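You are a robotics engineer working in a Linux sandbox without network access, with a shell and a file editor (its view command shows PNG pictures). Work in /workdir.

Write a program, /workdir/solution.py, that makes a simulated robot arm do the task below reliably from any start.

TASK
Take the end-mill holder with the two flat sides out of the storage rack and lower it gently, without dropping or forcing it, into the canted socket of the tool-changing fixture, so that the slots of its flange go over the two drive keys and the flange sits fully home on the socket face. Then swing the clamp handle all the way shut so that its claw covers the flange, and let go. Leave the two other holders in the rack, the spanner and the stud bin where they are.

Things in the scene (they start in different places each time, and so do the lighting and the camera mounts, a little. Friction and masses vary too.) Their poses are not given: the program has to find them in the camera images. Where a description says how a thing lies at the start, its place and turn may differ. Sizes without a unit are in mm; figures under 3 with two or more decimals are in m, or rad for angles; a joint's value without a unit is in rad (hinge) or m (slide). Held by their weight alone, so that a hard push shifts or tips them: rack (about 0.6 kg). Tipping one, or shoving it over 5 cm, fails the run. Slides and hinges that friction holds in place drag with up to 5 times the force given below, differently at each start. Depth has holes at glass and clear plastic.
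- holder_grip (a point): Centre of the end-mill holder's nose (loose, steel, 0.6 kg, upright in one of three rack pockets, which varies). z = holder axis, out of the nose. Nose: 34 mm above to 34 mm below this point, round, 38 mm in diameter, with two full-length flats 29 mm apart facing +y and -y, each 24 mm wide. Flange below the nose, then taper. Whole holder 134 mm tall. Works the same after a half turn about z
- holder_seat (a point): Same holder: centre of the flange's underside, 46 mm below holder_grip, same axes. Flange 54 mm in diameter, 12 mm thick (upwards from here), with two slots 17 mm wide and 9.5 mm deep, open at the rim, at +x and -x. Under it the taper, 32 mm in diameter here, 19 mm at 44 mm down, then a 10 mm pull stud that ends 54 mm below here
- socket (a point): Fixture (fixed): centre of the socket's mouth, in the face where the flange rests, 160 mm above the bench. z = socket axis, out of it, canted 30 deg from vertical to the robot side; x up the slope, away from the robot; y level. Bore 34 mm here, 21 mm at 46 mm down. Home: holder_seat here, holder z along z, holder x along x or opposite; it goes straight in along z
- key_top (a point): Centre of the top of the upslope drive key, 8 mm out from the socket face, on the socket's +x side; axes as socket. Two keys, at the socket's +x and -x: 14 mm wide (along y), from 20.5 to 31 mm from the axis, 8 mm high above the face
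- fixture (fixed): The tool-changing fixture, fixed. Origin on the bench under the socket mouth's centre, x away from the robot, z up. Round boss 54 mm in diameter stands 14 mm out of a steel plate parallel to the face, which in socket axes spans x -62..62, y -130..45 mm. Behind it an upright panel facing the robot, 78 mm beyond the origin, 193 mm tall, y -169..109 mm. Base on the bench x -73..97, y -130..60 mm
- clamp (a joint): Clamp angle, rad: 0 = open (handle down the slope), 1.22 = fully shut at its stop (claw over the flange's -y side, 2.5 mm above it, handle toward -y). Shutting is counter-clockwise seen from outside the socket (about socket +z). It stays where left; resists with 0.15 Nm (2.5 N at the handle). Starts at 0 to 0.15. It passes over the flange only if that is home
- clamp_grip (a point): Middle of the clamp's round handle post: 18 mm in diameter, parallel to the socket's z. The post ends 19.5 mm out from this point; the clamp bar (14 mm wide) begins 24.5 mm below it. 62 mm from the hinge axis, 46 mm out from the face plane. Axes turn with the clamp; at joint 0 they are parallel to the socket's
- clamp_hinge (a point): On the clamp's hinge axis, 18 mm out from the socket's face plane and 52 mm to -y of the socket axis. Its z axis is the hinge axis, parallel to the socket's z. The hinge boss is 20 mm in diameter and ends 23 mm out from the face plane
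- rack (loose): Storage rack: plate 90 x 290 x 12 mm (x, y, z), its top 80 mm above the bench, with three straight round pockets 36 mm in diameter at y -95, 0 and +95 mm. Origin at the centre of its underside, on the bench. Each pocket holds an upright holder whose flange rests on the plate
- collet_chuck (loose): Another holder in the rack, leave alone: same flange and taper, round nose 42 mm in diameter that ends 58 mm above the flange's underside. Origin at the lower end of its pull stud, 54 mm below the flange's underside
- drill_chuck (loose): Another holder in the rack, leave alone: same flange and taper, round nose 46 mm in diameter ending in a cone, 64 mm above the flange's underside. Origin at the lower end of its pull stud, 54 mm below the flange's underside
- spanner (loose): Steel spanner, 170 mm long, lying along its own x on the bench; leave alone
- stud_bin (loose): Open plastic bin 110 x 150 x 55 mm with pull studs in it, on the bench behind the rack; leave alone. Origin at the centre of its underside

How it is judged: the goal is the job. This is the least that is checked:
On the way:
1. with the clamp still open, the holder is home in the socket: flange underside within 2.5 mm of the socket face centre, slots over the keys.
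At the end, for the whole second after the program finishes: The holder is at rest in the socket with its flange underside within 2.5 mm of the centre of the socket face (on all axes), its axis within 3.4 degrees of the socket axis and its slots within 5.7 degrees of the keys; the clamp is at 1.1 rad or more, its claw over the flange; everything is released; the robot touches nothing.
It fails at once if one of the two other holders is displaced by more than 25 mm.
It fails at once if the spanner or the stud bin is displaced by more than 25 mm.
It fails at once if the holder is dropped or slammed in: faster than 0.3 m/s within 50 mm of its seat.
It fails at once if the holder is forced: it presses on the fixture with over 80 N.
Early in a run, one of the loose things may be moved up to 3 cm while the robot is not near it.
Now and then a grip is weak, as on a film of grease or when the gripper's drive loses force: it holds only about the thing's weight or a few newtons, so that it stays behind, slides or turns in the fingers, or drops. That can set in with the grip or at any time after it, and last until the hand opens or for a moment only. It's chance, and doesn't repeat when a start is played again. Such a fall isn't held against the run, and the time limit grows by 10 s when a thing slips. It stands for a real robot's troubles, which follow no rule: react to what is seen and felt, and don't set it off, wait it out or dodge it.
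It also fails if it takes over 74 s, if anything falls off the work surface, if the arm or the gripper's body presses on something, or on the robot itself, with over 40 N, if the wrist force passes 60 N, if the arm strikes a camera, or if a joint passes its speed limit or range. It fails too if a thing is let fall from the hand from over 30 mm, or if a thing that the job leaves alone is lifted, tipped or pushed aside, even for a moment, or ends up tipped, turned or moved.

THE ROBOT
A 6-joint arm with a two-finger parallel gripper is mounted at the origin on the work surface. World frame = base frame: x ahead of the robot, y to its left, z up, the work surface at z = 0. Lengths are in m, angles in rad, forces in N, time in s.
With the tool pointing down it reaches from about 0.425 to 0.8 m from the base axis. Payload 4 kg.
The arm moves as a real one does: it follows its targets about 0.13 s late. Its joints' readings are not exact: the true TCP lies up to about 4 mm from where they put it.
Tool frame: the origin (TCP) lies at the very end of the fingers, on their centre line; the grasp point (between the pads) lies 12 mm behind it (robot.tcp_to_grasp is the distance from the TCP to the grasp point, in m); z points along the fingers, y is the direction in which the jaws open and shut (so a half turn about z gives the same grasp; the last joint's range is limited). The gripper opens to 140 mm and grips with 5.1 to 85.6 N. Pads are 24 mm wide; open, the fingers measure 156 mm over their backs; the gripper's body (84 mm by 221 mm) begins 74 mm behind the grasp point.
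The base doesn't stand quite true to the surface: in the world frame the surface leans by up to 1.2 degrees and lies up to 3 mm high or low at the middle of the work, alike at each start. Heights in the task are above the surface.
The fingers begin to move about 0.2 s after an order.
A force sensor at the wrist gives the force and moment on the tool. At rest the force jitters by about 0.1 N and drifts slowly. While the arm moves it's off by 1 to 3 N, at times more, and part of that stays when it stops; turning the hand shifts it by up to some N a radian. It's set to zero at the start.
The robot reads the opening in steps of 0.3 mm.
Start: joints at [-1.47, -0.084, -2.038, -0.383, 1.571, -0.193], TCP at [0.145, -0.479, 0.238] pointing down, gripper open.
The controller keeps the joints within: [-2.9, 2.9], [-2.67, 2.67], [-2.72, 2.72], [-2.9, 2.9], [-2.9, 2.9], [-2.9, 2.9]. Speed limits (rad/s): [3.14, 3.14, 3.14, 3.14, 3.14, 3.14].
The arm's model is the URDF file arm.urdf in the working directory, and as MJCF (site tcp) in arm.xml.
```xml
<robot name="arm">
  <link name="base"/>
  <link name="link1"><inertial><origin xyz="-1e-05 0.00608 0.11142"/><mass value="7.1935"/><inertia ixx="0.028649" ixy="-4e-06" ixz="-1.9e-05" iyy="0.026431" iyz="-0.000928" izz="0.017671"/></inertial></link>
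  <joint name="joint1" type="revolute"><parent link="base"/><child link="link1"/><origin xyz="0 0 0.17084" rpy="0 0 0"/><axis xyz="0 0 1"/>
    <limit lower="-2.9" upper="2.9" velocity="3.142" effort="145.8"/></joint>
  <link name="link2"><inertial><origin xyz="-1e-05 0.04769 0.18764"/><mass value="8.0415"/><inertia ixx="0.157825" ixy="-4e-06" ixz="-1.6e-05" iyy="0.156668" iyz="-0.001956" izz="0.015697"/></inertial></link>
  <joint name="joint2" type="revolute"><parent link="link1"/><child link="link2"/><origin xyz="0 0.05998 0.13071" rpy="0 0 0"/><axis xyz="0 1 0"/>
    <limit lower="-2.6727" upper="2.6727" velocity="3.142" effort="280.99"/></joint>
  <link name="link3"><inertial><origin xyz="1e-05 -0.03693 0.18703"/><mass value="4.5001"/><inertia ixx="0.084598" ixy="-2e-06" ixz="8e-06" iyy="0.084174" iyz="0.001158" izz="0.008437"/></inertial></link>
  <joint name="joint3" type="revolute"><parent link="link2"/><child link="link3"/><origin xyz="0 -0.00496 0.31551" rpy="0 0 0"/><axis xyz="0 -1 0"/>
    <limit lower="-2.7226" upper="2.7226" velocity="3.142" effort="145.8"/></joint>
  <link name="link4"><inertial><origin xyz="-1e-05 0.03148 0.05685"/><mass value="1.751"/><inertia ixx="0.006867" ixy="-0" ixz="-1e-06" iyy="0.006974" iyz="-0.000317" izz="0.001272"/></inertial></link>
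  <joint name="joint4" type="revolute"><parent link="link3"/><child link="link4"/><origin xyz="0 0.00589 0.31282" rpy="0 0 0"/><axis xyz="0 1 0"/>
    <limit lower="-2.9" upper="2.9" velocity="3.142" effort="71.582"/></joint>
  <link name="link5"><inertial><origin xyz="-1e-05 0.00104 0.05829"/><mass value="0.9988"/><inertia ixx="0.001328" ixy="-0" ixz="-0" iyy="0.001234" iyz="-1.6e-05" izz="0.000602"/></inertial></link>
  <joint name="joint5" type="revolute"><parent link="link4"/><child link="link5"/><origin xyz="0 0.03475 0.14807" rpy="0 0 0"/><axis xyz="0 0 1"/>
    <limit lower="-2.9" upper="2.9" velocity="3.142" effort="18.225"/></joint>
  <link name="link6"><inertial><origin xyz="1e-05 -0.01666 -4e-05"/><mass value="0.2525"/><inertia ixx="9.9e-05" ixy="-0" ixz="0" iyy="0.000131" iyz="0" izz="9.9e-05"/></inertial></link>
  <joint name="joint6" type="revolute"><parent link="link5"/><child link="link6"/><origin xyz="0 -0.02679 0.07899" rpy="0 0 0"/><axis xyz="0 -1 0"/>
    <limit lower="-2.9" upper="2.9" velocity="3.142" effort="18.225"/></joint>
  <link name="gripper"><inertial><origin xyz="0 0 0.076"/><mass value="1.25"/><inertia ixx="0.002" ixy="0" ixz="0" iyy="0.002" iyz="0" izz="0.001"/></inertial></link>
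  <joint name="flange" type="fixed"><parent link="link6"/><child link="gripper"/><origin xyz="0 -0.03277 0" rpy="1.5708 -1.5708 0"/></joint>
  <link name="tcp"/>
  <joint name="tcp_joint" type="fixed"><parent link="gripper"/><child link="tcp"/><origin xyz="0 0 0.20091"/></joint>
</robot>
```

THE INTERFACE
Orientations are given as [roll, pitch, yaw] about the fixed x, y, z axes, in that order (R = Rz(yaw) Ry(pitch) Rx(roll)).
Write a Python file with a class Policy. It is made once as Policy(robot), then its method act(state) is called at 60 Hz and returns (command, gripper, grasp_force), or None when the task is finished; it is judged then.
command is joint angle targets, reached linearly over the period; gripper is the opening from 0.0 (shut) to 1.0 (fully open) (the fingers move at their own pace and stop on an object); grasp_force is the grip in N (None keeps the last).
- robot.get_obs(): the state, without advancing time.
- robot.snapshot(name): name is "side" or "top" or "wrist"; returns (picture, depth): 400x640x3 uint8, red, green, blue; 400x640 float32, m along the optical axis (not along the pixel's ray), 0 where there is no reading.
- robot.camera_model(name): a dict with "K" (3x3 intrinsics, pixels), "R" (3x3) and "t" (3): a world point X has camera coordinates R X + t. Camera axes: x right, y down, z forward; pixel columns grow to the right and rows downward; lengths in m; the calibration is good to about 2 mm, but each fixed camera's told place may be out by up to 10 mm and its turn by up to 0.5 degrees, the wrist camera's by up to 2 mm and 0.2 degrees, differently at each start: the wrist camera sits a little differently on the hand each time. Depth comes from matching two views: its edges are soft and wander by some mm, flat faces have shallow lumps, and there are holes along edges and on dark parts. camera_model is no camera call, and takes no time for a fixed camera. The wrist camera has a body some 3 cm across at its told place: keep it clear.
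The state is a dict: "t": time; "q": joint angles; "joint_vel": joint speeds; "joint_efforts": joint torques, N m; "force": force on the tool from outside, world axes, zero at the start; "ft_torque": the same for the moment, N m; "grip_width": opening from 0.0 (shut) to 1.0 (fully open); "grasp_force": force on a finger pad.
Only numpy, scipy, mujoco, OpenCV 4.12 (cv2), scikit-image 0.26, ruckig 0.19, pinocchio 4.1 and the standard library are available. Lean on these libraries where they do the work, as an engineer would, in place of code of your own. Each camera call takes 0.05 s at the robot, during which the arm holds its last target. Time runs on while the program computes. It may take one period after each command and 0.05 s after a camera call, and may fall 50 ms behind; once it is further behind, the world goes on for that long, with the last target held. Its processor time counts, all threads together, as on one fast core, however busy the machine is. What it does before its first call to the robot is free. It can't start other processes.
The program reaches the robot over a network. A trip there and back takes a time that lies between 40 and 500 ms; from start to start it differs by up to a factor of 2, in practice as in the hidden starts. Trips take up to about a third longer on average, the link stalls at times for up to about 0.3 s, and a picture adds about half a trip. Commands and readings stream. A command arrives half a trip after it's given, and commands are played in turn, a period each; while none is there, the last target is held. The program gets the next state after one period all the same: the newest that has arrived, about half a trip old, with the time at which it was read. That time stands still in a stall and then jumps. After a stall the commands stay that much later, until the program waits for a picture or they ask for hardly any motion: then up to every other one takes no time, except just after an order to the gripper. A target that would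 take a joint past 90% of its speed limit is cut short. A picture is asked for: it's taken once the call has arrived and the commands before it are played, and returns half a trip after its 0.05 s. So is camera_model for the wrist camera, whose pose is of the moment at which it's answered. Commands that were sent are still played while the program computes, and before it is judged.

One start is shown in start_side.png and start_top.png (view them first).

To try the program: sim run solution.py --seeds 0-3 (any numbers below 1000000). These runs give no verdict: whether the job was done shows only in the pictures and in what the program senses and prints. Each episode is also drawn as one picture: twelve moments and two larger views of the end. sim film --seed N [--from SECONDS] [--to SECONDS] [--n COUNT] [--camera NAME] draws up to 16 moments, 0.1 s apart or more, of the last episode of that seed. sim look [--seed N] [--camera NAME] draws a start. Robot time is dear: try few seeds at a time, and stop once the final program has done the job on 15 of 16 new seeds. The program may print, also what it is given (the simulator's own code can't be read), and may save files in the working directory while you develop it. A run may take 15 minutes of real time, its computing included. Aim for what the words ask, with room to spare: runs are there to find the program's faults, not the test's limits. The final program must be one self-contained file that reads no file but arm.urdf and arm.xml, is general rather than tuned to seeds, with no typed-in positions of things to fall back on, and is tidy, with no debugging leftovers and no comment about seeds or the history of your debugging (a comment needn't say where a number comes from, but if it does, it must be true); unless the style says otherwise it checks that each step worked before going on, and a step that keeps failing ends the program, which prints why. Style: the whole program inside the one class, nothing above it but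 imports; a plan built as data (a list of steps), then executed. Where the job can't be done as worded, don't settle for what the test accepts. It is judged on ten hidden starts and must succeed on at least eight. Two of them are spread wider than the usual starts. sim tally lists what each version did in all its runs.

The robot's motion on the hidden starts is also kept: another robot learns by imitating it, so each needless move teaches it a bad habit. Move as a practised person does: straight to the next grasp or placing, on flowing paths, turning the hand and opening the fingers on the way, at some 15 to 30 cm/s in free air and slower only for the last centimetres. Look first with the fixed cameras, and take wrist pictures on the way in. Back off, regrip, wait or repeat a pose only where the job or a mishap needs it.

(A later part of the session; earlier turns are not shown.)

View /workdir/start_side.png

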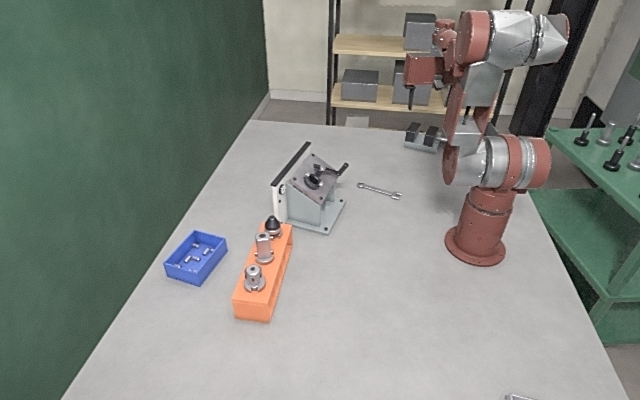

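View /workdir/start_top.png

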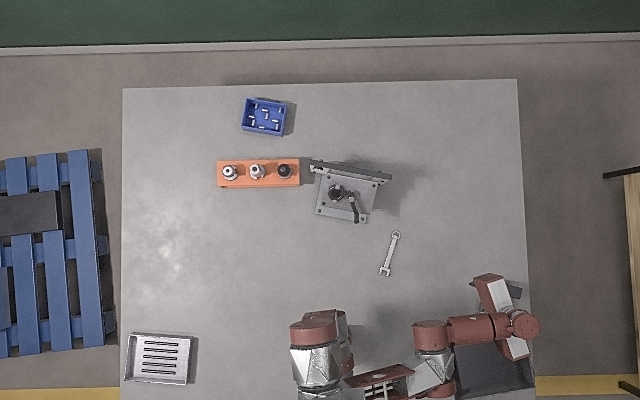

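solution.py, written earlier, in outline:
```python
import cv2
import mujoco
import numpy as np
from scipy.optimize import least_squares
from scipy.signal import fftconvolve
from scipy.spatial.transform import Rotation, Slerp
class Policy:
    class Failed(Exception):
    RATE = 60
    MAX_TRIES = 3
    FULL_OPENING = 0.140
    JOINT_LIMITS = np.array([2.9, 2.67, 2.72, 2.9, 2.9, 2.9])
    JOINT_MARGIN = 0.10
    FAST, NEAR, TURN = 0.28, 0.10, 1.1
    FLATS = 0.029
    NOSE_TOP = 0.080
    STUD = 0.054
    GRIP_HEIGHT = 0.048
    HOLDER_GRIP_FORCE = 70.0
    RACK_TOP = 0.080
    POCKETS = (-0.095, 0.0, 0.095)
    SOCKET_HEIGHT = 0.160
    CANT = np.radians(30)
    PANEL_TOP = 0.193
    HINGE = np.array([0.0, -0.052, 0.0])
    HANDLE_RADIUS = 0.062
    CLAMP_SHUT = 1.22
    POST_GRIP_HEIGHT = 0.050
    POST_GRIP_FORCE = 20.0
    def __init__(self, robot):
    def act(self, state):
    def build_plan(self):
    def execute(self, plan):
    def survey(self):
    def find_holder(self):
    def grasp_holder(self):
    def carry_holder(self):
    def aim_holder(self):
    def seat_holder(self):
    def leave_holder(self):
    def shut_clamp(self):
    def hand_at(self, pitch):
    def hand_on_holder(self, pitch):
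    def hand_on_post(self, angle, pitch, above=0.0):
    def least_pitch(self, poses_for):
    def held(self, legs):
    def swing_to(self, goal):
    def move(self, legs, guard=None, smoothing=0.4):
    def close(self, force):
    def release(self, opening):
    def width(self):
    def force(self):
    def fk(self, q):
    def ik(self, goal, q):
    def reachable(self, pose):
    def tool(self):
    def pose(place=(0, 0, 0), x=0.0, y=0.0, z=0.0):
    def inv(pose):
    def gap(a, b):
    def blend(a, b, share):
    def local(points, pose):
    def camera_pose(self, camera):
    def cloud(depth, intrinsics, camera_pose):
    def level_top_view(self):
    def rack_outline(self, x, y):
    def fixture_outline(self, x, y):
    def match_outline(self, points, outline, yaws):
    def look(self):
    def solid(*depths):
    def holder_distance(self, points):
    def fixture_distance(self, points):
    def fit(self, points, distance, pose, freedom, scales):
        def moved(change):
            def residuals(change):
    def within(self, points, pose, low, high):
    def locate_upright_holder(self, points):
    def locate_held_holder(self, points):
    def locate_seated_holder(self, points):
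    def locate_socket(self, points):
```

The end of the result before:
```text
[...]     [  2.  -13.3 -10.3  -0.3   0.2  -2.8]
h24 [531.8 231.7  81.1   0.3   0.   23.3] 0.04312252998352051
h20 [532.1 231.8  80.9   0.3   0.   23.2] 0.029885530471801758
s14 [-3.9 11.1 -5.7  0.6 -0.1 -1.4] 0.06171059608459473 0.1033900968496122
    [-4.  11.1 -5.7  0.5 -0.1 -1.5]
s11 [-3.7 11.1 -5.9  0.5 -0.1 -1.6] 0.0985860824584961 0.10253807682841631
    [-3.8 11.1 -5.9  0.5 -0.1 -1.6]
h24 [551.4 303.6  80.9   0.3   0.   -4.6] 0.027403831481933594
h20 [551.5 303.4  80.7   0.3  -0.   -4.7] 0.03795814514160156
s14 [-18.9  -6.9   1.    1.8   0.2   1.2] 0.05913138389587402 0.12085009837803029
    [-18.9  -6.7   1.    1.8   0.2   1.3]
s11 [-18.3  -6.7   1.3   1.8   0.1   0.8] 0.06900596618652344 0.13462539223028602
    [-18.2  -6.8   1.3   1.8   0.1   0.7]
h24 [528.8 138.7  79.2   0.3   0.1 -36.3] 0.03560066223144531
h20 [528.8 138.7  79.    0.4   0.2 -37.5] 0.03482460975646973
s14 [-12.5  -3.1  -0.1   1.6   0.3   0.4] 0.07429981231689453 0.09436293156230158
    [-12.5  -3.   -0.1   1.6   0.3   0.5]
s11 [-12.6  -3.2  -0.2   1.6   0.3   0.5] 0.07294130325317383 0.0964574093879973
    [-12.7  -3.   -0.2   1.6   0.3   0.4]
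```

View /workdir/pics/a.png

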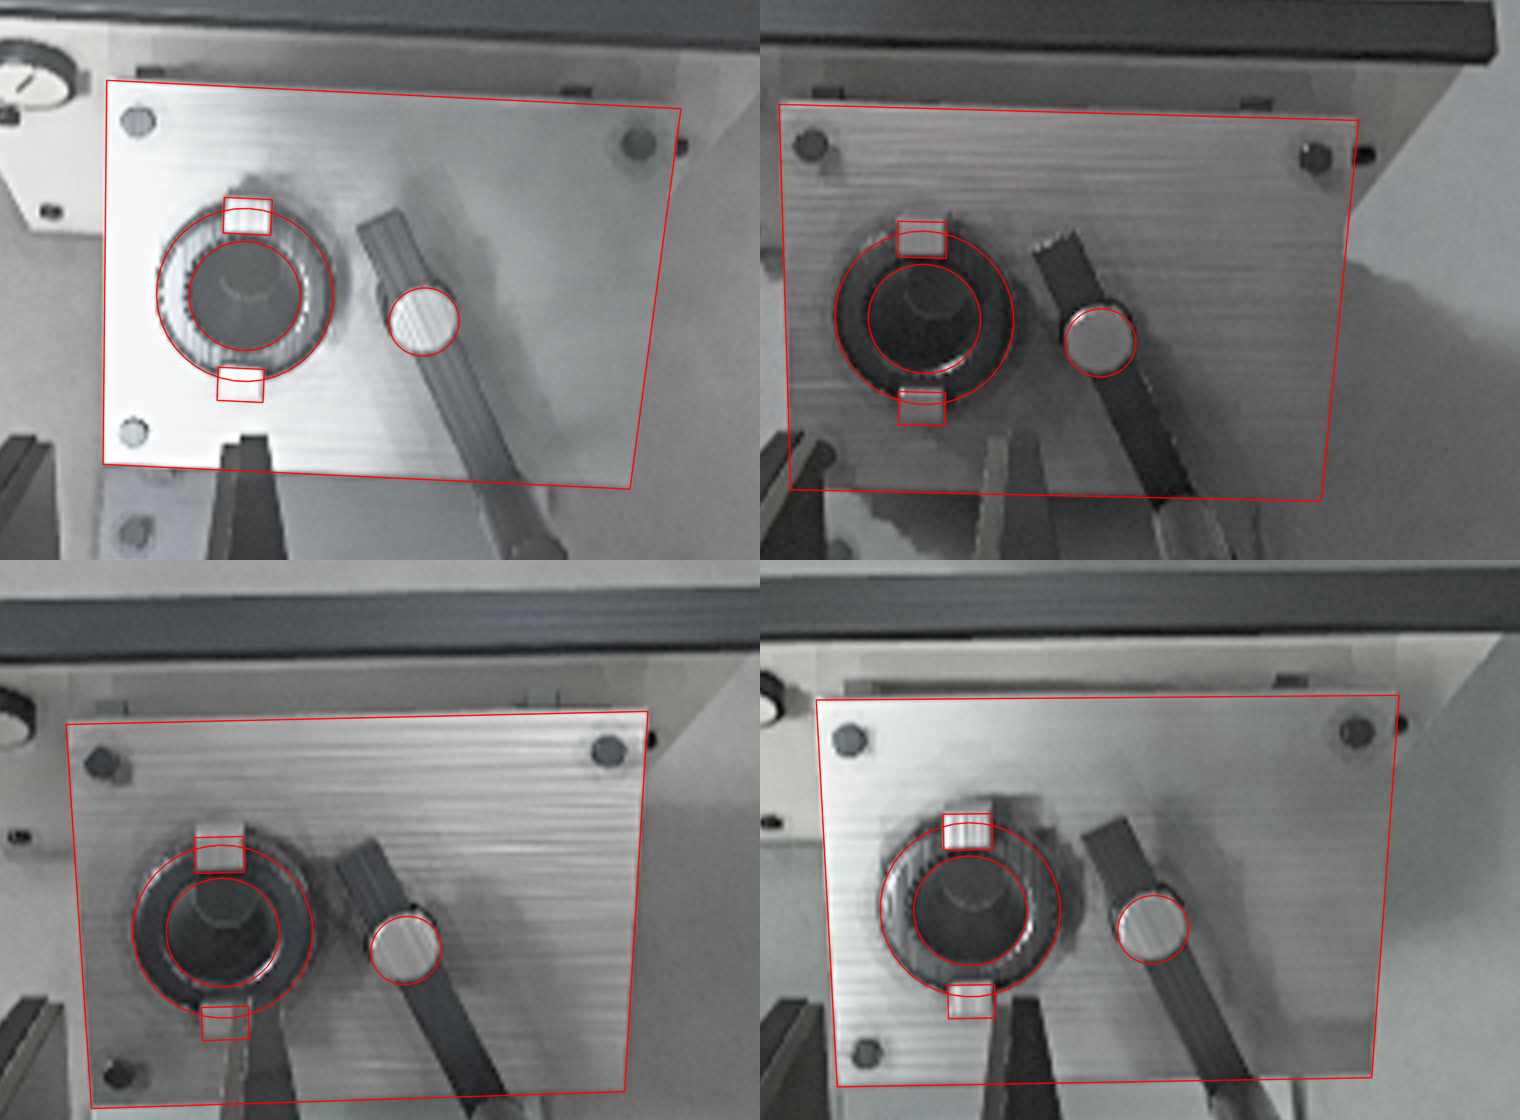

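```bash
cd /workdir; cat > go.sh <<'E'
cat solution.py devtail.py $2 > dev.py; sim run dev.py --seeds $1
E
sh go.sh 0-1
```

```text
seed 0: ran (19.51 s, 0.27 s of it while the program computed)
  peaks (forces smoothed over 0.04 s; joint_speed as a share of its limit): {'wrist_N': 28.02, 'joint_speed': 0.57}
  printed:
    0.00 survey
    0.27 find holder
         fit holder [-2.  -0.7  0.1 -0.1  0.  -2.8] 2030 2112 0.02s
    3.85 grasp holder
         width 28.7
    5.75 carry holder
    7.60 aim holder
         fit holder [-17.5   4.3   4.1  -0.    8.1   0. ] 31 63 0.03s
         fit <lambd [-0.  -0.  -0.4 -0.3  0.3  0. ] 1117 1527 0.00s
         fit fixtur [ 1.8 -1.1 -0.6 -0.3 -0.4 -1.3] 11159 11657 0.04s
         clamp 0.102
    7.86 seat holder
    11.08 leave holder
         fit <lambd [ 0.  -0.  -0.   0.2  0.7  0. ] 1700 2497 0.00s
         fit fixtur [ 1.5 -0.6 -0.3 -0.2 -0.2  0.3] 19267 20095 0.03s
         clamp 0.105
         fit holder [  0.   -1.6  -0.    0.    0.  -11.8] 1 1 0.01s
    12.89 shut clamp
         width 17.7
         clamp 1.278
         fit holder [ 2.7 -2.5 10.3 -0.3  0.3 28.6] 186 216 0.02s
    Done: the holder is home and the clamp is shut.
    tag 213328711 socket [583.3 -95.5 152.7] pitch 0.0 5.0
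seed 1: ran (19.52 s, 0.34 s of it while the program computed)
  peaks (forces smoothed over 0.04 s; joint_speed as a share of its limit): {'wrist_N': 39.75, 'joint_speed': 0.39}
  printed:
    0.00 survey
    0.37 find holder
         fit holder [-1.7 -0.6  0.1 -0.2 -0.  -0.7] 2198 2273 0.02s
    4.12 grasp holder
         width 28.7
    5.84 carry holder
    8.00 aim holder
         fit holder [ 0.1  0.2 -0.4 -0.   0.2  0. ] 5032 5207 0.02s
         fit <lambd [ 0.  -0.  -0.4 -0.1 -0.2 -0. ] 912 1433 0.00s
         fit fixtur [ 0.2  1.5 -0.4 -0.3 -0.  -0. ] 11637 12192 0.02s
         clamp 0.135
    8.31 seat holder
    10.97 leave holder
         fit <lambd [-0.   0.   0.   0.1  0.6  0. ] 2103 2810 0.01s
         fit fixtur [ 1.3 -0.6 -0.2 -0.1 -0.1 -0.2] 19314 20432 0.04s
         clamp 0.141
         fit holder [-1.5  0.1  0.1 -0.  -0.   1. ] 6015 6145 0.02s
    12.78 shut clamp
         width 17.7
         clamp 1.234
         fit holder [-2.3 -0.2  0.1 -0.2  0.   1.7] 5727 6108 0.02s
    Done: the holder is home and the clamp is shut.
    tag 213328725 socket [ 494.  -139.9  152.7] pitch 10.0 20.0
seed 0 drawn, picture: /workdir/pics/film_14_0.png
seed 1 drawn, picture: /workdir/pics/film_14_1.png
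2 run
```

View /workdir/pics/film_14_0.png

```bash
cd /workdir; cat > lg.py <<'E'
import numpy as np,pickle,sys
from solution import Policy
np.set_printoptions(precision=1,suppress=True,linewidth=190,floatmode='fixed')
class R:
    def get_obs(s):return dict(q=np.zeros(6),force=np.zeros(3))
s=Policy(R());d=pickle.load(open(f'data/r{sys.argv[1]}.pkl','rb'));S=d['socket']
a,b,n=float(sys.argv[2]),float(sys.argv[3]),int(sys.argv[4]);W=len(sys.argv)>5
if W:S=np.eye(4)
for cur,st,q,op,ih in d['log'][::n]:
    if a<=st['t']<=b:
        if not any(k in cur for k in('seat','aim','carry')):ih=np.eye(4)
        f=lambda q:(s.inv(S)@s.fk(q)@ih)[:3,3]*1000
        print('%.2f'%st['t'],cur[:5],'cmd',f(q),'at',f(st['q']),'F',st['force']@S[:3,:3],'M',st['ft_torque']@S[:3,:3]*100,'w %.1f g %.0f'%(st['grip_width']*140,st['grasp_force']))
E
python lg.py 213328711 4.8 8 4 w; echo; python lg.py 213328725 4.8 8.2 5 w; python lg.py 213328725 8.2 11.6 4;python lg.py 213328725 13.3 19 5
```

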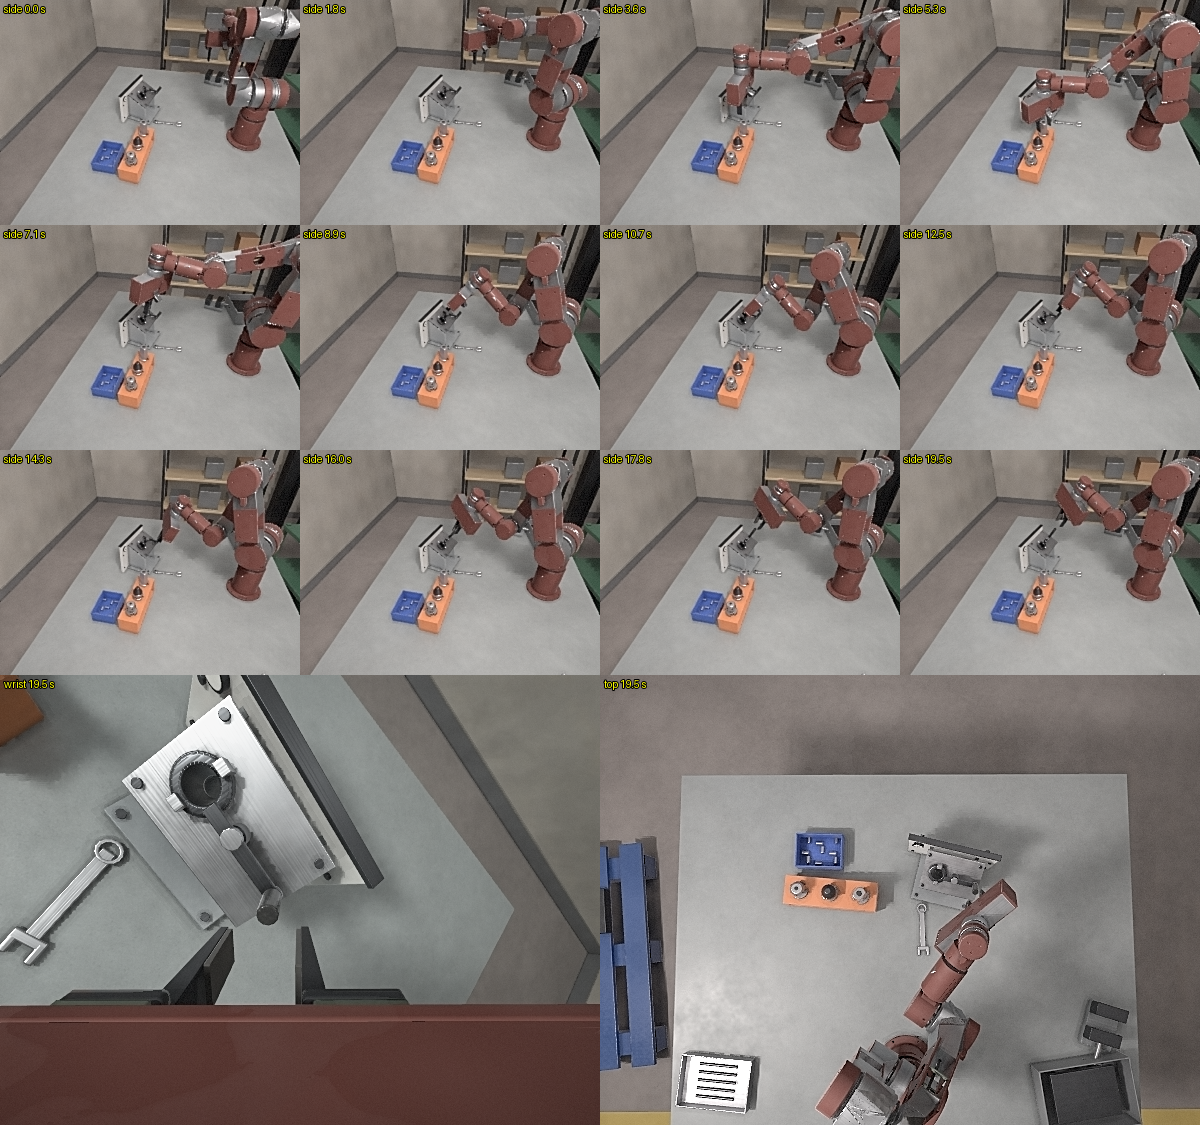

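```text
4.83 grasp cmd [528.5 139.0 136.2] at [529.9 138.4 164.9] F [-0.8 -0.2  0.0] M [-1.1  4.8  0.2] w 60.1 g 0
4.90 grasp cmd [528.5 139.1 128.0] at [529.7 138.5 156.4] F [-0.5 -0.3  0.3] M [-1.1  4.4  0.4] w 60.1 g 0
4.97 grasp cmd [528.5 139.2 121.5] at [529.6 138.6 147.7] F [-0.5 -0.1  0.4] M [-0.5  3.7 -0.0] w 60.1 g 0
5.03 grasp cmd [528.5 139.3 117.5] at [529.6 138.7 139.1] F [-0.5 -0.2 -0.3] M [-1.1  2.6  0.3] w 60.1 g 0
5.10 grasp cmd [528.5 139.3 115.9] at [529.4 138.8 130.7] F [-1.3  0.0 -0.9] M [-0.6  3.1  0.5] w 60.1 g 0
5.17 grasp cmd [528.5 139.3 115.6] at [529.0 138.8 123.6] F [-1.2 -1.0 -1.3] M [-0.8  3.8  0.6] w 60.1 g 0
5.23 grasp cmd [528.5 139.3 115.6] at [528.7 138.9 118.8] F [-0.6 -0.4 -0.8] M [-1.4  3.3  0.6] w 60.1 g 0
5.30 grasp cmd [528.5 139.3 115.6] at [528.7 139.0 116.8] F [-0.6 -0.0 -0.8] M [-0.8  3.6  1.5] w 60.1 g 0
5.37 grasp cmd [528.5 139.3 115.6] at [529.1 139.2 116.6] F [-0.5  0.0 -0.1] M [-0.3  3.3  0.4] w 60.1 g 0
5.43 grasp cmd [528.5 139.3 115.6] at [529.4 139.3 116.8] F [-0.7  0.1 -0.0] M [-1.0  2.5  0.7] w 60.1 g 0
5.50 grasp cmd [528.5 139.3 115.6] at [529.3 139.3 116.7] F [-0.9 -0.1 -0.1] M [-0.5  3.9  0.6] w 58.4 g 0
5.57 grasp cmd [528.5 139.3 115.6] at [529.1 139.3 116.5] F [-0.9 -0.2  0.1] M [-0.5  3.6  0.9] w 47.7 g 0
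5.63 grasp cmd [528.5 139.3 115.6] at [528.9 139.3 116.3] F [-0.9 -0.0  0.1] M [-0.8  3.7  0.7] w 34.1 g 0
5.70 grasp cmd [528.5 139.3 115.6] at [528.9 139.4 116.3] F [-0.8  0.1  1.4] M [-1.1  3.7 -0.3] w 28.7 g 70
5.77 carry cmd [528.6 139.9  79.2] at [529.1 140.0  79.8] F [-0.6  0.2  0.9] M [-1.1 13.1 -0.7] w 28.7 g 70
5.83 carry cmd [528.6 139.9  79.4] at [529.2 139.9  79.8] F [-1.6  0.4  2.8] M [ 4.4 44.0 -1.0] w 28.7 g 70
5.90 carry cmd [528.6 139.9  80.6] at [529.2 140.0  79.8] F [0.3 0.4 1.2] M [  0.9 -11.2   0.9] w 28.7 g 21
5.97 carry cmd [528.6 139.8  83.6] at [529.2 140.0  79.8] F [0.4 0.4 1.5] M [  4.8 -14.7   0.8] w 28.7 g 15
6.03 carry cmd [528.6 139.7  89.1] at [529.1 140.0  79.7] F [1.0 0.7 1.3] M [ 10.6 -24.9   0.7] w 28.7 g 15
6.10 carry cmd [528.6 139.6  97.5] at [528.1 140.1  79.8] F [ 2.2  1.5 -0.8] M [ 34.2 -60.8   1.3] w 28.7 g 15
6.17 carry cmd [528.6 139.4 109.7] at [526.6 141.1  81.4] F [ 1.1  3.2 -2.4] M [ 75.0 -54.2   0.6] w 28.7 g 15
6.23 carry cmd [528.5 139.2 125.5] at [526.5 141.0  86.6] F [ 1.0  2.8 -2.4] M [ 76.7 -54.8   0.7] w 28.7 g 15
6.30 carry cmd [528.5 138.9 143.5] at [526.7 140.7  94.9] F [ 0.5  1.7 -2.2] M [ 54.6 -40.7  -0.5] w 28.7 g 15
6.37 carry cmd [528.4 138.5 162.1] at [526.3 140.5 105.9] F [ 0.3  1.7 -2.8] M [ 48.7 -33.1   0.4] w 28.7 g 15
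6.43 carry cmd [528.5 137.5 180.6] at [526.3 139.8 120.5] F [-0.0  0.7 -2.9] M [ 29.7 -28.6   0.4] w 27.0 g 13
6.50 carry cmd [528.7 134.3 198.4] at [527.0 138.8 138.1] F [-1.6 -0.7 -0.9] M [-6.4  1.9  0.9] w 7.0 g 0
6.57 carry cmd [529.3 127.9 215.2] at [527.7 138.6 157.0] F [-1.5 -0.6 -0.3] M [3.1 2.2 0.9] w 1.7 g 0
6.63 carry cmd [530.1 118.8 231.3] at [528.1 137.5 175.8] F [-0.7  0.4  0.0] M [4.2 1.7 0.3] w 0.3 g 0
6.70 carry cmd [531.1 108.3 246.7] at [528.6 134.4 193.9] F [0.8 0.6 0.8] M [ 7.5  2.1 -0.3] w 0.3 g 0
6.77 carry cmd [532.2  96.7 260.4] at [529.2 128.6 211.1] F [-0.5  0.4 -0.1] M [7.6 4.3 0.0] w 0.3 g 0
6.83 carry cmd [533.4  83.3 269.4] at [529.8 120.3 227.3] F [-0.3  0.0  0.6] M [6.6 7.6 1.1] w 0.3 g 0
6.90 carry cmd [534.9  67.5 272.6] at [530.7 110.4 242.9] F [-1.4  0.2  1.1] M [ 6.1 14.1  0.6] w 0.3 g 0
6.97 carry cmd [536.6  49.8 271.1] at [532.5  99.2 257.7] F [-0.7  0.3  1.6] M [ 7.9 14.1  1.5] w 0.3 g 0
7.03 carry cmd [538.3  31.3 267.7] at [534.3  86.2 268.4] F [-0.0 -0.0  2.2] M [12.5 17.3  2.0] w 0.3 g 0
7.10 carry cmd [540.1  12.8 264.1] at [536.1  70.9 273.3] F [-0.3  0.9  2.5] M [11.9 21.5  1.5] w 0.3 g 0
7.17 carry cmd [541.8  -5.7 260.6] at [537.6  53.9 272.9] F [-0.7  1.3  2.3] M [11.9 27.5  1.7] w 0.3 g 0
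7.23 carry cmd [543.5 -24.0 257.2] at [538.8  35.7 269.5] F [-1.0  1.1 -0.3] M [10.4 36.9  1.5] w 0.3 g 0
7.30 carry cmd [545.1 -41.3 254.0] at [540.4  17.3 265.7] F [-1.0  0.0 -0.5] M [11.1 43.2  0.6] w 0.3 g 0
7.37 carry cmd [546.4 -55.2 251.5] at [542.2  -1.1 262.4] F [-0.5  0.1 -0.4] M [13.4 49.0  2.3] w 0.3 g 0
7.43 carry cmd [547.1 -63.6 250.0] at [544.2 -19.4 259.8] F [-1.2  0.5  0.1] M [12.2 52.0  0.7] w 0.3 g 0
7.50 carry cmd [547.4 -66.9 249.4] at [545.4 -36.8 256.3] F [-1.4 -1.1 -0.3] M [ 5.4 61.2 -2.2] w 0.3 g 0
7.56 carry cmd [547.5 -67.4 249.3] at [545.8 -49.6 253.0] F [-1.1 -1.4 -1.4] M [ 1.5 69.8 -5.1] w 0.3 g 0
7.63 aim h cmd [547.5 -67.4 249.3] at [545.9 -60.8 250.1] F [-1.7 -1.9 -1.5] M [ 1.8 74.8 -6.3] w 0.3 g 0
7.70 seat  cmd [531.6 -59.6 244.2] at [530.4 -57.6 244.4] F [-1.4 -1.2 -1.3] M [ 5.4 72.5 -3.5] w 0.3 g 0
8.00 seat  cmd [531.7 -59.7 244.1] at [531.8 -59.3 245.4] F [-1.0 -0.3 -0.5] M [12.7 69.7  0.5] w 0.3 g 0

4.81 grasp cmd [441.9 202.5 149.8] at [441.3 204.1 181.2] F [ 0.3  0.3 -0.4] M [-11.3 -22.0   1.1] w 60.1 g 0
4.89 grasp cmd [441.9 202.7 139.0] at [441.7 202.9 170.1] F [ 0.5  0.4 -0.3] M [-10.0 -21.2   1.3] w 60.1 g 0
4.97 grasp cmd [441.9 202.8 128.7] at [442.1 202.5 160.4] F [ 0.2 -0.2  0.1] M [ -9.8 -21.6   0.9] w 60.1 g 0
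5.06 grasp cmd [442.0 203.0 120.9] at [442.1 202.7 148.5] F [-0.3  0.7  0.1] M [ -8.4 -20.9   0.9] w 60.1 g 0
5.14 grasp cmd [442.0 203.1 117.1] at [442.2 202.7 137.7] F [0.7 0.3 0.1] M [ -9.0 -21.8   1.1] w 60.1 g 0
5.22 grasp cmd [442.0 203.1 116.3] at [441.9 202.7 127.7] F [ 0.5  1.1 -0.5] M [ -8.5 -22.6   1.4] w 60.1 g 0
5.31 grasp cmd [442.0 203.1 116.3] at [441.5 202.6 120.3] F [ 0.0  0.6 -1.0] M [ -9.8 -22.3   0.7] w 60.1 g 0
5.39 grasp cmd [442.0 203.1 116.3] at [441.6 202.7 117.1] F [ 0.1  0.6 -1.0] M [ -9.5 -22.3   0.6] w 60.1 g 0
5.47 grasp cmd [442.0 203.1 116.3] at [442.3 202.8 116.9] F [ 0.2  0.6 -0.1] M [ -8.9 -21.9   0.9] w 60.1 g 0
5.56 grasp cmd [442.0 203.1 116.3] at [442.7 203.0 117.1] F [0.6 0.5 0.1] M [ -8.4 -22.1   0.5] w 60.1 g 0
5.64 grasp cmd [442.0 203.1 116.3] at [442.5 203.0 117.0] F [ 0.4  0.6 -0.3] M [ -8.7 -20.3   0.3] w 52.4 g 0
5.72 grasp cmd [442.0 203.1 116.3] at [442.3 203.1 116.8] F [0.2 0.6 0.0] M [ -8.0 -21.6   0.3] w 36.1 g 0
5.80 grasp cmd [442.0 203.1 116.3] at [442.3 203.2 116.8] F [0.2 0.9 1.3] M [-14.9  -8.6  -1.8] w 28.7 g 70
5.89 carry cmd [443.9 203.0  79.7] at [444.2 203.1  80.1] F [-0.5  0.6  1.8] M [-18.4   6.3  -0.6] w 28.7 g 70
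5.97 carry cmd [443.9 203.0  80.6] at [444.2 203.1  80.1] F [-0.8  0.6  2.8] M [-20.0  18.7  -0.0] w 28.7 g 70
6.05 carry cmd [443.9 203.0  84.1] at [444.3 203.1  80.1] F [-0.9  0.6  3.4] M [-21.7  27.6   0.2] w 28.7 g 70
6.14 carry cmd [443.8 202.8  91.2] at [444.2 203.1  80.1] F [-0.6  0.6  3.4] M [-19.5  17.3  -0.2] w 28.7 g 70
6.22 carry cmd [443.8 202.6 103.3] at [442.9 202.7  80.1] F [ 1.7  0.8 -2.6] M [-13.8 -68.8  -1.5] w 28.7 g 70
6.31 carry cmd [443.8 202.3 121.2] at [440.7 202.4  82.4] F [ 2.2  1.2 -8.2] M [ -1.8 -97.0  -5.4] w 28.7 g 70
6.38 carry cmd [443.8 201.9 143.2] at [440.2 202.3  89.3] F [-0.0  1.1 -7.9] M [-14.5 -45.6  -0.4] w 28.7 g 70
6.47 carry cmd [443.8 201.3 166.3] at [439.7 202.1 102.9] F [ 0.7  0.4 -8.6] M [-21.6 -47.1   1.2] w 28.7 g 70
6.55 carry cmd [443.7 198.9 188.6] at [439.9 202.1 119.0] F [ 0.0  1.5 -7.2] M [-18.1 -44.7   0.8] w 28.7 g 70
6.64 carry cmd [443.6 191.3 208.8] at [441.0 201.9 143.3] F [ 0.1  0.4 -6.6] M [-15.8 -45.5  -0.1] w 28.7 g 70
6.72 carry cmd [443.4 177.9 226.5] at [441.7 201.3 166.6] F [ 0.3  0.5 -5.4] M [ -5.7 -45.4  -1.7] w 28.7 g 70
6.81 carry cmd [443.2 161.6 243.1] at [442.1 197.9 188.6] F [ 0.6  2.6 -6.7] M [  5.1 -43.7  -3.0] w 28.7 g 70
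6.89 carry cmd [443.0 144.7 258.7] at [442.1 189.3 208.5] F [ 1.0  1.6 -5.9] M [  6.1 -40.5  -2.6] w 28.7 g 70
6.97 carry cmd [442.8 126.4 270.0] at [441.7 177.3 224.3] F [-0.4  2.0 -5.2] M [ -2.8 -32.9  -0.1] w 28.7 g 70
7.06 carry cmd [442.6 105.7 274.1] at [441.4 160.0 242.7] F [ 0.3  1.0 -6.7] M [ -6.9 -20.7   0.5] w 28.7 g 70
7.14 carry cmd [442.3  83.1 272.5] at [442.3 143.2 258.8] F [ 0.5  2.2 -4.2] M [  0.1 -15.9   0.1] w 28.7 g 70
7.22 carry cmd [442.1  60.0 269.4] at [442.4 124.5 269.3] F [ 0.2  0.8 -4.6] M [ 3.0 -6.3  1.1] w 28.7 g 70
7.31 carry cmd [441.8  36.9 266.4] at [441.9 103.6 272.4] F [-0.0  0.7 -4.3] M [3.3 1.9 1.4] w 28.7 g 70
7.39 carry cmd [441.6  13.8 263.3] at [441.1  81.3 270.5] F [-0.1  0.3 -5.7] M [ 1.3 13.8  1.8] w 28.7 g 70
7.47 carry cmd [441.3  -9.2 260.4] at [440.4  58.5 267.2] F [ 0.4  0.9 -4.8] M [ 2.8 26.5  1.8] w 28.7 g 70
7.56 carry cmd [441.0 -32.2 257.5] at [440.2  35.5 264.2] F [-0.1  0.8 -6.2] M [ 9.4 34.3  2.5] w 28.7 g 70
7.64 carry cmd [440.6 -55.2 254.6] at [440.0  12.4 261.3] F [-0.6  0.6 -5.7] M [ 6.3 45.7  1.4] w 28.7 g 70
7.72 carry cmd [440.3 -76.5 252.0] at [439.8 -10.5 258.3] F [ 0.4  0.6 -5.6] M [10.8 57.2  3.0] w 28.7 g 70
7.81 carry cmd [440.0 -91.5 250.2] at [439.7 -33.5 255.4] F [-0.3  1.4 -5.0] M [12.4 67.7  2.8] w 28.7 g 70
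7.89 carry cmd [439.9 -97.8 249.5] at [439.3 -56.2 252.4] F [-0.1  0.5 -6.2] M [ 6.4 78.2  0.4] w 28.7 g 70
7.97 carry cmd [439.9 -98.9 249.4] at [438.5 -76.3 249.5] F [-0.2 -0.7 -5.8] M [-8.2 92.2 -5.0] w 28.7 g 70
8.06 aim h cmd [439.9 -98.9 249.4] at [437.6 -89.8 247.2] F [-1.2 -0.3 -6.4] M [-10.3 101.8  -7.5] w 28.7 g 70
8.43 seat  cmd [ -6.0  30.5 113.5] at [ -6.5  31.4 113.6] F [-3.1  1.0 -5.1] M [ -1.1 100.7   1.8] w 28.7 g 70
8.50 seat  cmd [ -5.9  30.0 112.8] at [ -6.3  31.3 113.6] F [-2.7  0.9 -5.0] M [-0.9 99.5  2.5] w 28.7 g 70
8.57 seat  cmd [ -5.4  28.3 110.3] at [ -6.4  31.2 113.4] F [-3.4  0.7 -5.1] M [ -1.4 102.8   1.7] w 28.7 g 70
8.63 seat  cmd [ -4.4  24.8 105.3] at [ -6.3  31.0 113.4] F [-3.3  0.9 -4.8] M [ -0.5 103.8   1.7] w 28.7 g 70
8.70 seat  cmd [-3.1 19.9 98.3] at [ -5.6  30.5 113.1] F [-3.6  1.2 -4.7] M [  4.9 107.5   0.6] w 28.7 g 70
8.76 seat  cmd [-1.6 14.3 90.3] at [ -4.3  29.3 112.1] F [-2.5  1.5 -4.0] M [ 7.6 99.2  1.0] w 28.7 g 70
8.83 seat  cmd [-0.2  8.9 82.3] at [ -3.2  26.4 108.4] F [-2.9  1.3 -3.7] M [  8.0 106.2  -0.6] w 28.7 g 70
8.90 seat  cmd [ 1.0  4.5 74.5] at [ -2.3  22.4 102.6] F [-3.6  1.0 -4.5] M [  6.6 105.5   0.2] w 28.7 g 70
8.97 seat  cmd [ 1.8  1.9 67.2] at [-1.3 17.3 95.2] F [-3.1  0.6 -4.7] M [  1.4 102.5   1.1] w 28.7 g 70
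9.03 seat  cmd [ 2.1  0.8 60.3] at [-0.3 11.9 87.1] F [-3.0  0.2 -5.4] M [ -3.0 102.0   1.7] w 28.7 g 70
9.10 seat  cmd [ 2.2  0.6 53.6] at [ 0.6  7.0 79.1] F [-3.1 -0.1 -5.2] M [ -8.7 101.0   2.1] w 28.7 g 70
9.17 seat  cmd [ 2.3  0.6 47.0] at [ 1.4  3.3 71.4] F [-3.0 -0.1 -5.1] M [-10.6 100.3   3.3] w 28.7 g 70
9.23 seat  cmd [ 2.3  0.6 40.3] at [ 2.0  1.2 64.2] F [-2.6  0.4 -5.0] M [ -8.5 101.7   2.6] w 28.7 g 70
9.29 seat  cmd [ 2.4  0.6 33.7] at [ 2.3  0.3 58.1] F [-3.0  1.2 -5.1] M [ -2.1 101.6   1.6] w 28.7 g 70
9.37 seat  cmd [ 2.4  0.6 27.1] at [ 2.7 -0.1 50.6] F [-2.8  0.3 -5.0] M [ -1.6 101.9   1.4] w 28.7 g 70
9.43 seat  cmd [ 2.5  0.6 21.1] at [ 2.9 -0.2 43.9] F [-2.9  0.9 -4.8] M [  0.2 102.6   1.8] w 28.7 g 70
9.50 seat  cmd [ 2.5  0.6 16.2] at [ 2.9 -0.3 37.2] F [-3.0  0.7 -5.0] M [-1.4 99.2  1.9] w 28.7 g 70
9.57 seat  cmd [ 2.5  0.6 12.8] at [ 2.3 -0.1 30.3] F [-2.9  1.1 -4.9] M [  1.2 104.1   0.3] w 28.7 g 70
9.63 seat  cmd [ 2.6  0.6 10.5] at [ 1.9 -0.1 23.7] F [-3.3  0.7 -5.4] M [ -0.6 104.1   1.0] w 28.7 g 70
9.70 seat  cmd [2.6 0.6 8.4] at [ 1.8 -0.1 18.2] F [-2.6  0.7 -5.4] M [ -0.4 100.2   1.1] w 28.7 g 70
9.77 seat  cmd [2.6 0.6 6.5] at [ 1.6 -0.1 13.9] F [-2.8  0.8 -5.3] M [ -0.9 102.3   1.7] w 28.7 g 70
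9.83 seat  cmd [2.6 0.6 4.7] at [ 1.7 -0.1 10.9] F [-2.9  0.6 -5.5] M [ -1.9 103.0   1.1] w 28.7 g 70
9.89 seat  cmd [2.6 0.6 3.5] at [ 2.1 -0.1  9.1] F [-2.9  0.6 -5.2] M [ -0.8 103.9   1.3] w 28.7 g 70
9.97 seat  cmd [2.6 0.6 2.9] at [2.5 0.1 7.2] F [-4.3  0.7 -4.4] M [  3.4 141.6   0.5] w 28.7 g 70
10.03 seat  cmd [2.6 0.6 2.7] at [2.2 0.2 5.6] F [-4.0  0.8 -5.1] M [  2.0 131.2   0.4] w 28.7 g 70
10.10 seat  cmd [2.6 0.6 2.6] at [2.1 0.3 4.0] F [-4.4  0.8 -5.0] M [ -0.6 146.6   0.9] w 28.7 g 70
10.17 seat  cmd [2.6 0.6 2.4] at [2.0 0.4 3.0] F [-4.7  0.8 -4.2] M [ -0.5 159.7   1.1] w 28.7 g 70
10.23 seat  cmd [2.6 0.6 2.1] at [2.0 0.4 2.6] F [-5.1  0.6 -4.2] M [ -1.2 172.5   1.4] w 28.7 g 70
10.30 seat  cmd [2.6 0.6 1.8] at [2.0 0.4 2.5] F [-5.8  0.7 -4.0] M [ -1.5 193.5   0.6] w 28.7 g 70
10.37 seat  cmd [2.6 0.6 1.6] at [2.0 0.4 2.3] F [-6.4  0.7 -3.9] M [ -0.3 205.8   0.9] w 28.7 g 70
10.43 seat  cmd [2.6 0.6 1.3] at [2.0 0.4 2.1] F [-6.6  0.9 -3.6] M [  0.4 215.5   1.3] w 28.7 g 70
10.49 seat  cmd [2.6 0.6 1.0] at [2.0 0.4 1.8] F [-7.0  0.8 -3.7] M [  1.2 223.7   1.1] w 28.7 g 70
10.57 seat  cmd [2.6 0.6 0.8] at [2.0 0.4 1.5] F [-7.5  0.9 -3.7] M [  0.6 235.6   1.5] w 28.7 g 70
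10.63 seat  cmd [2.6 0.6 0.5] at [2.0 0.4 1.2] F [-7.7  0.9 -3.6] M [  1.9 245.3   0.3] w 28.7 g 70
10.70 seat  cmd [2.7 0.6 0.2] at [1.9 0.4 0.9] F [-8.0  0.8 -3.2] M [  2.8 255.1   0.6] w 28.7 g 70
10.76 seat  cmd [ 2.7  0.6 -0.0] at [1.9 0.4 0.7] F [-8.4  0.8 -3.3] M [  2.1 257.4   1.0] w 28.7 g 70
10.83 seat  cmd [ 2.7  0.6 -0.3] at [1.9 0.4 0.3] F [-8.3  0.8 -3.4] M [  3.0 259.7   0.1] w 28.7 g 70
10.90 seat  cmd [ 2.7  0.6 -0.6] at [1.8 0.4 0.1] F [-8.2  0.9 -3.1] M [  2.7 262.3   0.4] w 28.7 g 70
10.97 leave cmd [ 0.1  0.3 36.3] at [-0.5  0.2 37.1] F [-12.2   1.6   6.2] M [ 34.3 395.7  -1.1] w 28.7 g 70
11.03 leave cmd [ 0.1  0.3 36.3] at [-0.5  0.2 37.1] F [-16.6   2.6  15.1] M [ 67.1 532.1  -5.1] w 28.7 g 70
11.10 leave cmd [ 0.1  0.3 36.3] at [-0.4  0.1 37.0] F [-20.8   3.5  23.6] M [100.2 659.8  -9.1] w 28.7 g 70
11.17 leave cmd [ 0.1  0.3 36.3] at [-0.4  0.1 37.0] F [-23.6   4.2  29.5] M [121.9 752.5 -13.1] w 28.7 g 70
11.23 leave cmd [ 0.1  0.3 36.3] at [-0.3  0.1 37.0] F [-24.8   4.3  31.5] M [128.8 783.7 -14.5] w 28.7 g 70
11.30 leave cmd [ 0.1  0.3 36.3] at [ 1.8  0.9 37.3] F [ 0.1  4.1 -1.6] M [34.7 38.4 -4.5] w 31.1 g 0
11.37 leave cmd [ 0.1  0.3 36.4] at [ 5.8  0.2 39.3] F [1.8 1.1 1.7] M [ 0.6 34.6  1.6] w 41.7 g 0
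11.43 leave cmd [ 0.1  0.3 37.4] at [ 4.7  0.1 38.7] F [-1.2 -0.0  0.1] M [-5.6 56.2  1.4] w 46.4 g 0
11.50 leave cmd [ 0.1  0.3 41.1] at [ 4.3  0.3 38.3] F [0.2 0.9 0.5] M [ 1.9 46.1  1.5] w 47.7 g 0
11.56 leave cmd [ 0.0  0.3 48.5] at [ 3.2  0.2 37.8] F [0.0 0.4 0.3] M [-1.9 47.8  1.8] w 47.7 g 0
13.37 shut  cmd [-57.8 -82.7  50.9] at [-55.5 -83.0  82.7] F [0.1 1.6 1.1] M [18.7 29.1 -9.0] w 48.1 g 0
13.44 shut  cmd [-58.1 -82.8  43.1] at [-55.8 -83.2  73.6] F [-0.4  0.3  0.7] M [16.2 26.4 -7.0] w 48.1 g 0
13.53 shut  cmd [-58.2 -82.9  39.7] at [-57.6 -83.1  61.5] F [-0.6  1.1 -0.7] M [19.0 26.9 -7.8] w 48.1 g 0
13.62 shut  cmd [-58.2 -82.9  39.2] at [-59.1 -83.1  49.6] F [-0.3  0.8 -0.6] M [17.9 24.8 -7.9] w 48.1 g 0
13.69 shut  cmd [-58.2 -82.9  39.2] at [-60.0 -83.1  42.8] F [-0.1  0.9 -1.1] M [18.2 23.7 -7.0] w 48.1 g 0
13.78 shut  cmd [-58.2 -82.9  39.2] at [-60.2 -83.0  39.3] F [-0.3  1.1 -0.8] M [17.5 25.6 -7.2] w 48.1 g 0
13.86 shut  cmd [-58.2 -82.9  39.2] at [-59.1 -83.1  39.0] F [-0.2  1.4 -0.4] M [17.8 25.6 -7.8] w 48.1 g 0
13.95 shut  cmd [-58.2 -82.9  39.2] at [-58.1 -83.1  39.4] F [-0.1  1.2  0.3] M [18.1 25.3 -7.9] w 48.1 g 0
14.03 shut  cmd [-58.2 -82.9  39.2] at [-58.1 -83.0  39.4] F [-0.3  1.4 -0.1] M [17.5 26.9 -8.0] w 37.4 g 0
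14.12 shut  cmd [-58.2 -82.9  39.2] at [-58.0 -83.0  39.4] F [-0.2  1.1  0.0] M [17.0 26.6 -7.9] w 20.4 g 0
14.20 shut  cmd [-58.2 -82.9  39.2] at [-58.0 -82.9  39.4] F [-0.7  2.3  1.8] M [34.6 48.2 -9.8] w 17.7 g 20
14.28 shut  cmd [-58.2 -83.0  39.2] at [-58.0 -82.9  39.4] F [-1.0  2.2  1.6] M [ 32.6  54.8 -10.6] w 17.7 g 20
14.37 shut  cmd [-57.7 -83.8  39.2] at [-58.0 -82.9  39.4] F [-1.1  1.9  1.3] M [30.4 51.1 -8.7] w 17.7 g 20
14.45 shut  cmd [-55.9 -86.6  39.2] at [-58.0 -82.9  39.4] F [-1.2  1.9  1.7] M [30.8 53.6 -8.9] w 17.7 g 20
14.53 shut  cmd [-52.7 -91.1  39.2] at [-58.0 -82.9  39.3] F [-3.1  4.1  5.5] M [ 61.1 117.6 -33.1] w 17.7 g 20
14.61 shut  cmd [-48.5 -96.0  39.2] at [-57.6 -83.6  39.2] F [-6.2  7.8 12.8] M [110.4 234.2 -71.8] w 17.7 g 20
14.69 shut  cmd [ -43.9 -100.6   39.2] at [-56.3 -86.1  39.1] F [-10.4  10.6  19.6] M [147.0 368.3 -78.9] w 17.7 g 20
14.78 shut  cmd [ -38.8 -104.7   39.2] at [-53.4 -91.0  39.1] F [-12.1   9.4  21.7] M [129.9 423.1 -79.0] w 17.7 g 20
14.86 shut  cmd [ -33.3 -108.3   39.2] at [-50.2 -95.6  39.1] F [-12.7   8.7  22.2] M [106.4 435.8 -79.0] w 17.7 g 20
14.95 shut  cmd [ -27.5 -111.2   39.2] at [ -45.5 -101.0   39.0] F [-14.0   7.3  20.8] M [ 83.1 437.9 -78.0] w 17.7 g 20
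15.03 shut  cmd [ -21.4 -113.6   39.2] at [ -40.7 -105.7   39.1] F [-13.6   6.2  20.0] M [ 63.8 434.8 -76.3] w 17.7 g 20
15.11 shut  cmd [ -15.2 -115.4   39.2] at [ -36.1 -109.4   39.1] F [-14.3   5.3  19.5] M [ 41.8 436.2 -75.9] w 17.7 g 20
15.20 shut  cmd [  -9.5 -116.5   39.2] at [ -30.1 -113.3   39.2] F [-14.9   3.8  16.7] M [ 12.3 420.8 -73.4] w 17.7 g 20
15.28 shut  cmd [  -5.7 -117.0   39.2] at [ -24.4 -116.2   39.2] F [-15.6   3.3  17.0] M [-16.7 434.5 -71.3] w 17.7 g 20
15.37 shut  cmd [  -4.3 -117.1   39.2] at [ -18.6 -118.5   39.3] F [-15.0   1.0  16.1] M [-44.9 429.7 -68.9] w 17.7 g 20
15.44 shut  cmd [  -4.2 -117.2   39.2] at [ -14.0 -119.7   39.2] F [-14.5   0.7  15.1] M [-58.2 405.4 -66.5] w 17.7 g 20
15.53 shut  cmd [  -3.7 -117.2   39.2] at [ -10.2 -120.4   39.1] F [-14.7   0.8  14.3] M [-63.9 394.9 -65.7] w 17.7 g 20
15.62 shut  cmd [  -3.3 -117.2   39.2] at [  -8.9 -120.6   39.1] F [-14.7   0.3  13.7] M [-66.5 390.1 -65.1] w 17.7 g 20
15.70 shut  cmd [  -2.9 -117.2   39.2] at [  -8.4 -120.7   39.1] F [-14.8  -0.1  13.0] M [-66.6 388.9 -65.3] w 17.7 g 20
15.78 shut  cmd [  -2.5 -117.2   39.2] at [  -8.2 -120.7   39.1] F [-15.3   0.1  12.9] M [-66.1 393.0 -65.7] w 17.7 g 20
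15.87 shut  cmd [  -2.0 -117.2   39.2] at [  -7.9 -120.8   39.1] F [-15.1  -0.1  12.9] M [-66.8 393.5 -64.7] w 17.7 g 20
15.95 shut  cmd [  -1.6 -117.2   39.2] at [  -7.5 -120.8   39.1] F [-15.1   0.0  12.9] M [-70.3 395.1 -63.0] w 17.7 g 20
16.03 shut  cmd [  -1.2 -117.2   39.2] at [  -7.1 -120.9   39.1] F [-15.5  -0.3  12.9] M [-70.2 395.6 -64.3] w 17.7 g 20
16.12 shut  cmd [  -0.8 -117.2   39.2] at [  -6.7 -121.0   39.1] F [-15.2  -0.7  12.6] M [-75.5 390.5 -64.6] w 17.7 g 20
16.20 shut  cmd [  -0.3 -117.2   39.2] at [  -6.3 -121.0   39.1] F [-15.5  -0.4  12.8] M [-74.0 395.9 -63.8] w 17.7 g 20
16.28 shut  cmd [   0.1 -117.2   39.2] at [  -5.9 -121.1   39.1] F [-15.2  -0.5  12.4] M [-81.0 394.6 -62.3] w 17.7 g 20
16.37 shut  cmd [   0.5 -117.2   39.2] at [  -5.5 -121.1   39.1] F [-15.3  -0.8  12.6] M [-78.4 396.8 -63.4] w 17.7 g 20
16.44 shut  cmd [   0.9 -117.2   39.2] at [  -5.1 -121.2   39.1] F [-15.1  -1.1  12.3] M [-83.3 390.2 -64.0] w 17.7 g 20
16.53 shut  cmd [   1.3 -117.2   39.2] at [  -4.6 -121.2   39.1] F [-14.9  -0.9  11.5] M [-83.3 383.4 -61.7] w 17.7 g 20
16.62 shut  cmd [   1.6 -117.2   39.2] at [  -4.3 -121.2   39.1] F [-14.8  -0.8  11.9] M [-87.8 384.7 -61.2] w 17.7 g 20
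16.70 shut  cmd [   1.6 -117.2   39.2] at [  -3.9 -121.3   39.1] F [-15.3  -1.1  12.1] M [-86.2 390.7 -62.6] w 17.7 g 20
16.78 shut  cmd [   1.6 -117.2   39.2] at [  -3.5 -121.3   39.1] F [-15.3  -1.3  11.9] M [-93.5 389.0 -59.6] w 17.7 g 20
16.86 shut  cmd [   1.6 -117.2   39.2] at [  -3.2 -121.3   39.1] F [-15.2  -1.3  11.7] M [-90.2 389.9 -61.0] w 17.7 g 20
16.95 shut  cmd [   1.6 -117.2   39.2] at [  -3.1 -121.3   39.1] F [-15.5  -1.4  12.4] M [-91.5 396.6 -63.6] w 17.7 g 20
17.03 shut  cmd [   1.6 -117.2   39.2] at [   1.4 -116.9   38.8] F [0.7 3.6 0.9] M [ 54.6  32.0 -18.1] w 26.7 g 0
17.12 shut  cmd [   1.6 -117.2   39.8] at [   1.5 -117.7   38.9] F [-1.4  0.7 -0.2] M [ 29.6  48.9 -18.6] w 37.4 g 0
17.19 shut  cmd [   1.6 -117.2   43.9] at [   2.0 -117.4   39.1] F [-0.4  1.6  0.3] M [ 33.3  38.9 -15.5] w 39.4 g 0
17.28 shut  cmd [   1.6 -117.2   53.4] at [   1.7 -117.2   38.9] F [-0.6  1.7 -0.2] M [ 37.7  43.8 -18.4] w 40.1 g 0
17.37 shut  cmd [   1.6 -117.2   66.9] at [   2.1 -117.4   39.5] F [-0.7  1.0 -0.6] M [ 34.1  42.3 -17.3] w 40.1 g 0
17.44 shut  cmd [   1.6 -117.2   81.5] at [   1.9 -117.1   41.3] F [-0.4  1.3 -0.7] M [ 37.9  38.5 -16.3] w 40.1 g 0
17.52 shut  cmd [   1.6 -117.2   95.0] at [   1.0 -116.9   47.1] F [-0.4  1.5 -1.3] M [ 38.6  40.7 -18.3] w 40.1 g 0
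17.62 shut  cmd [   1.6 -117.2  104.5] at [   1.3 -116.9   59.3] F [-1.1  1.5 -0.7] M [ 36.5  41.1 -16.7] w 40.1 g 0
17.69 shut  cmd [   1.6 -117.2  108.5] at [   1.9 -116.9   72.0] F [-0.4  2.1 -0.2] M [ 35.5  41.0 -17.2] w 40.1 g 0
17.78 shut  cmd [   1.6 -117.2  109.2] at [   2.7 -116.9   87.8] F [-0.5  1.5  0.3] M [ 34.4  42.9 -17.7] w 40.1 g 0
17.86 shut  cmd [   1.6 -117.2  109.2] at [   3.4 -116.9   99.0] F [0.4 1.7 0.9] M [ 33.1  43.5 -16.9] w 40.1 g 0
```

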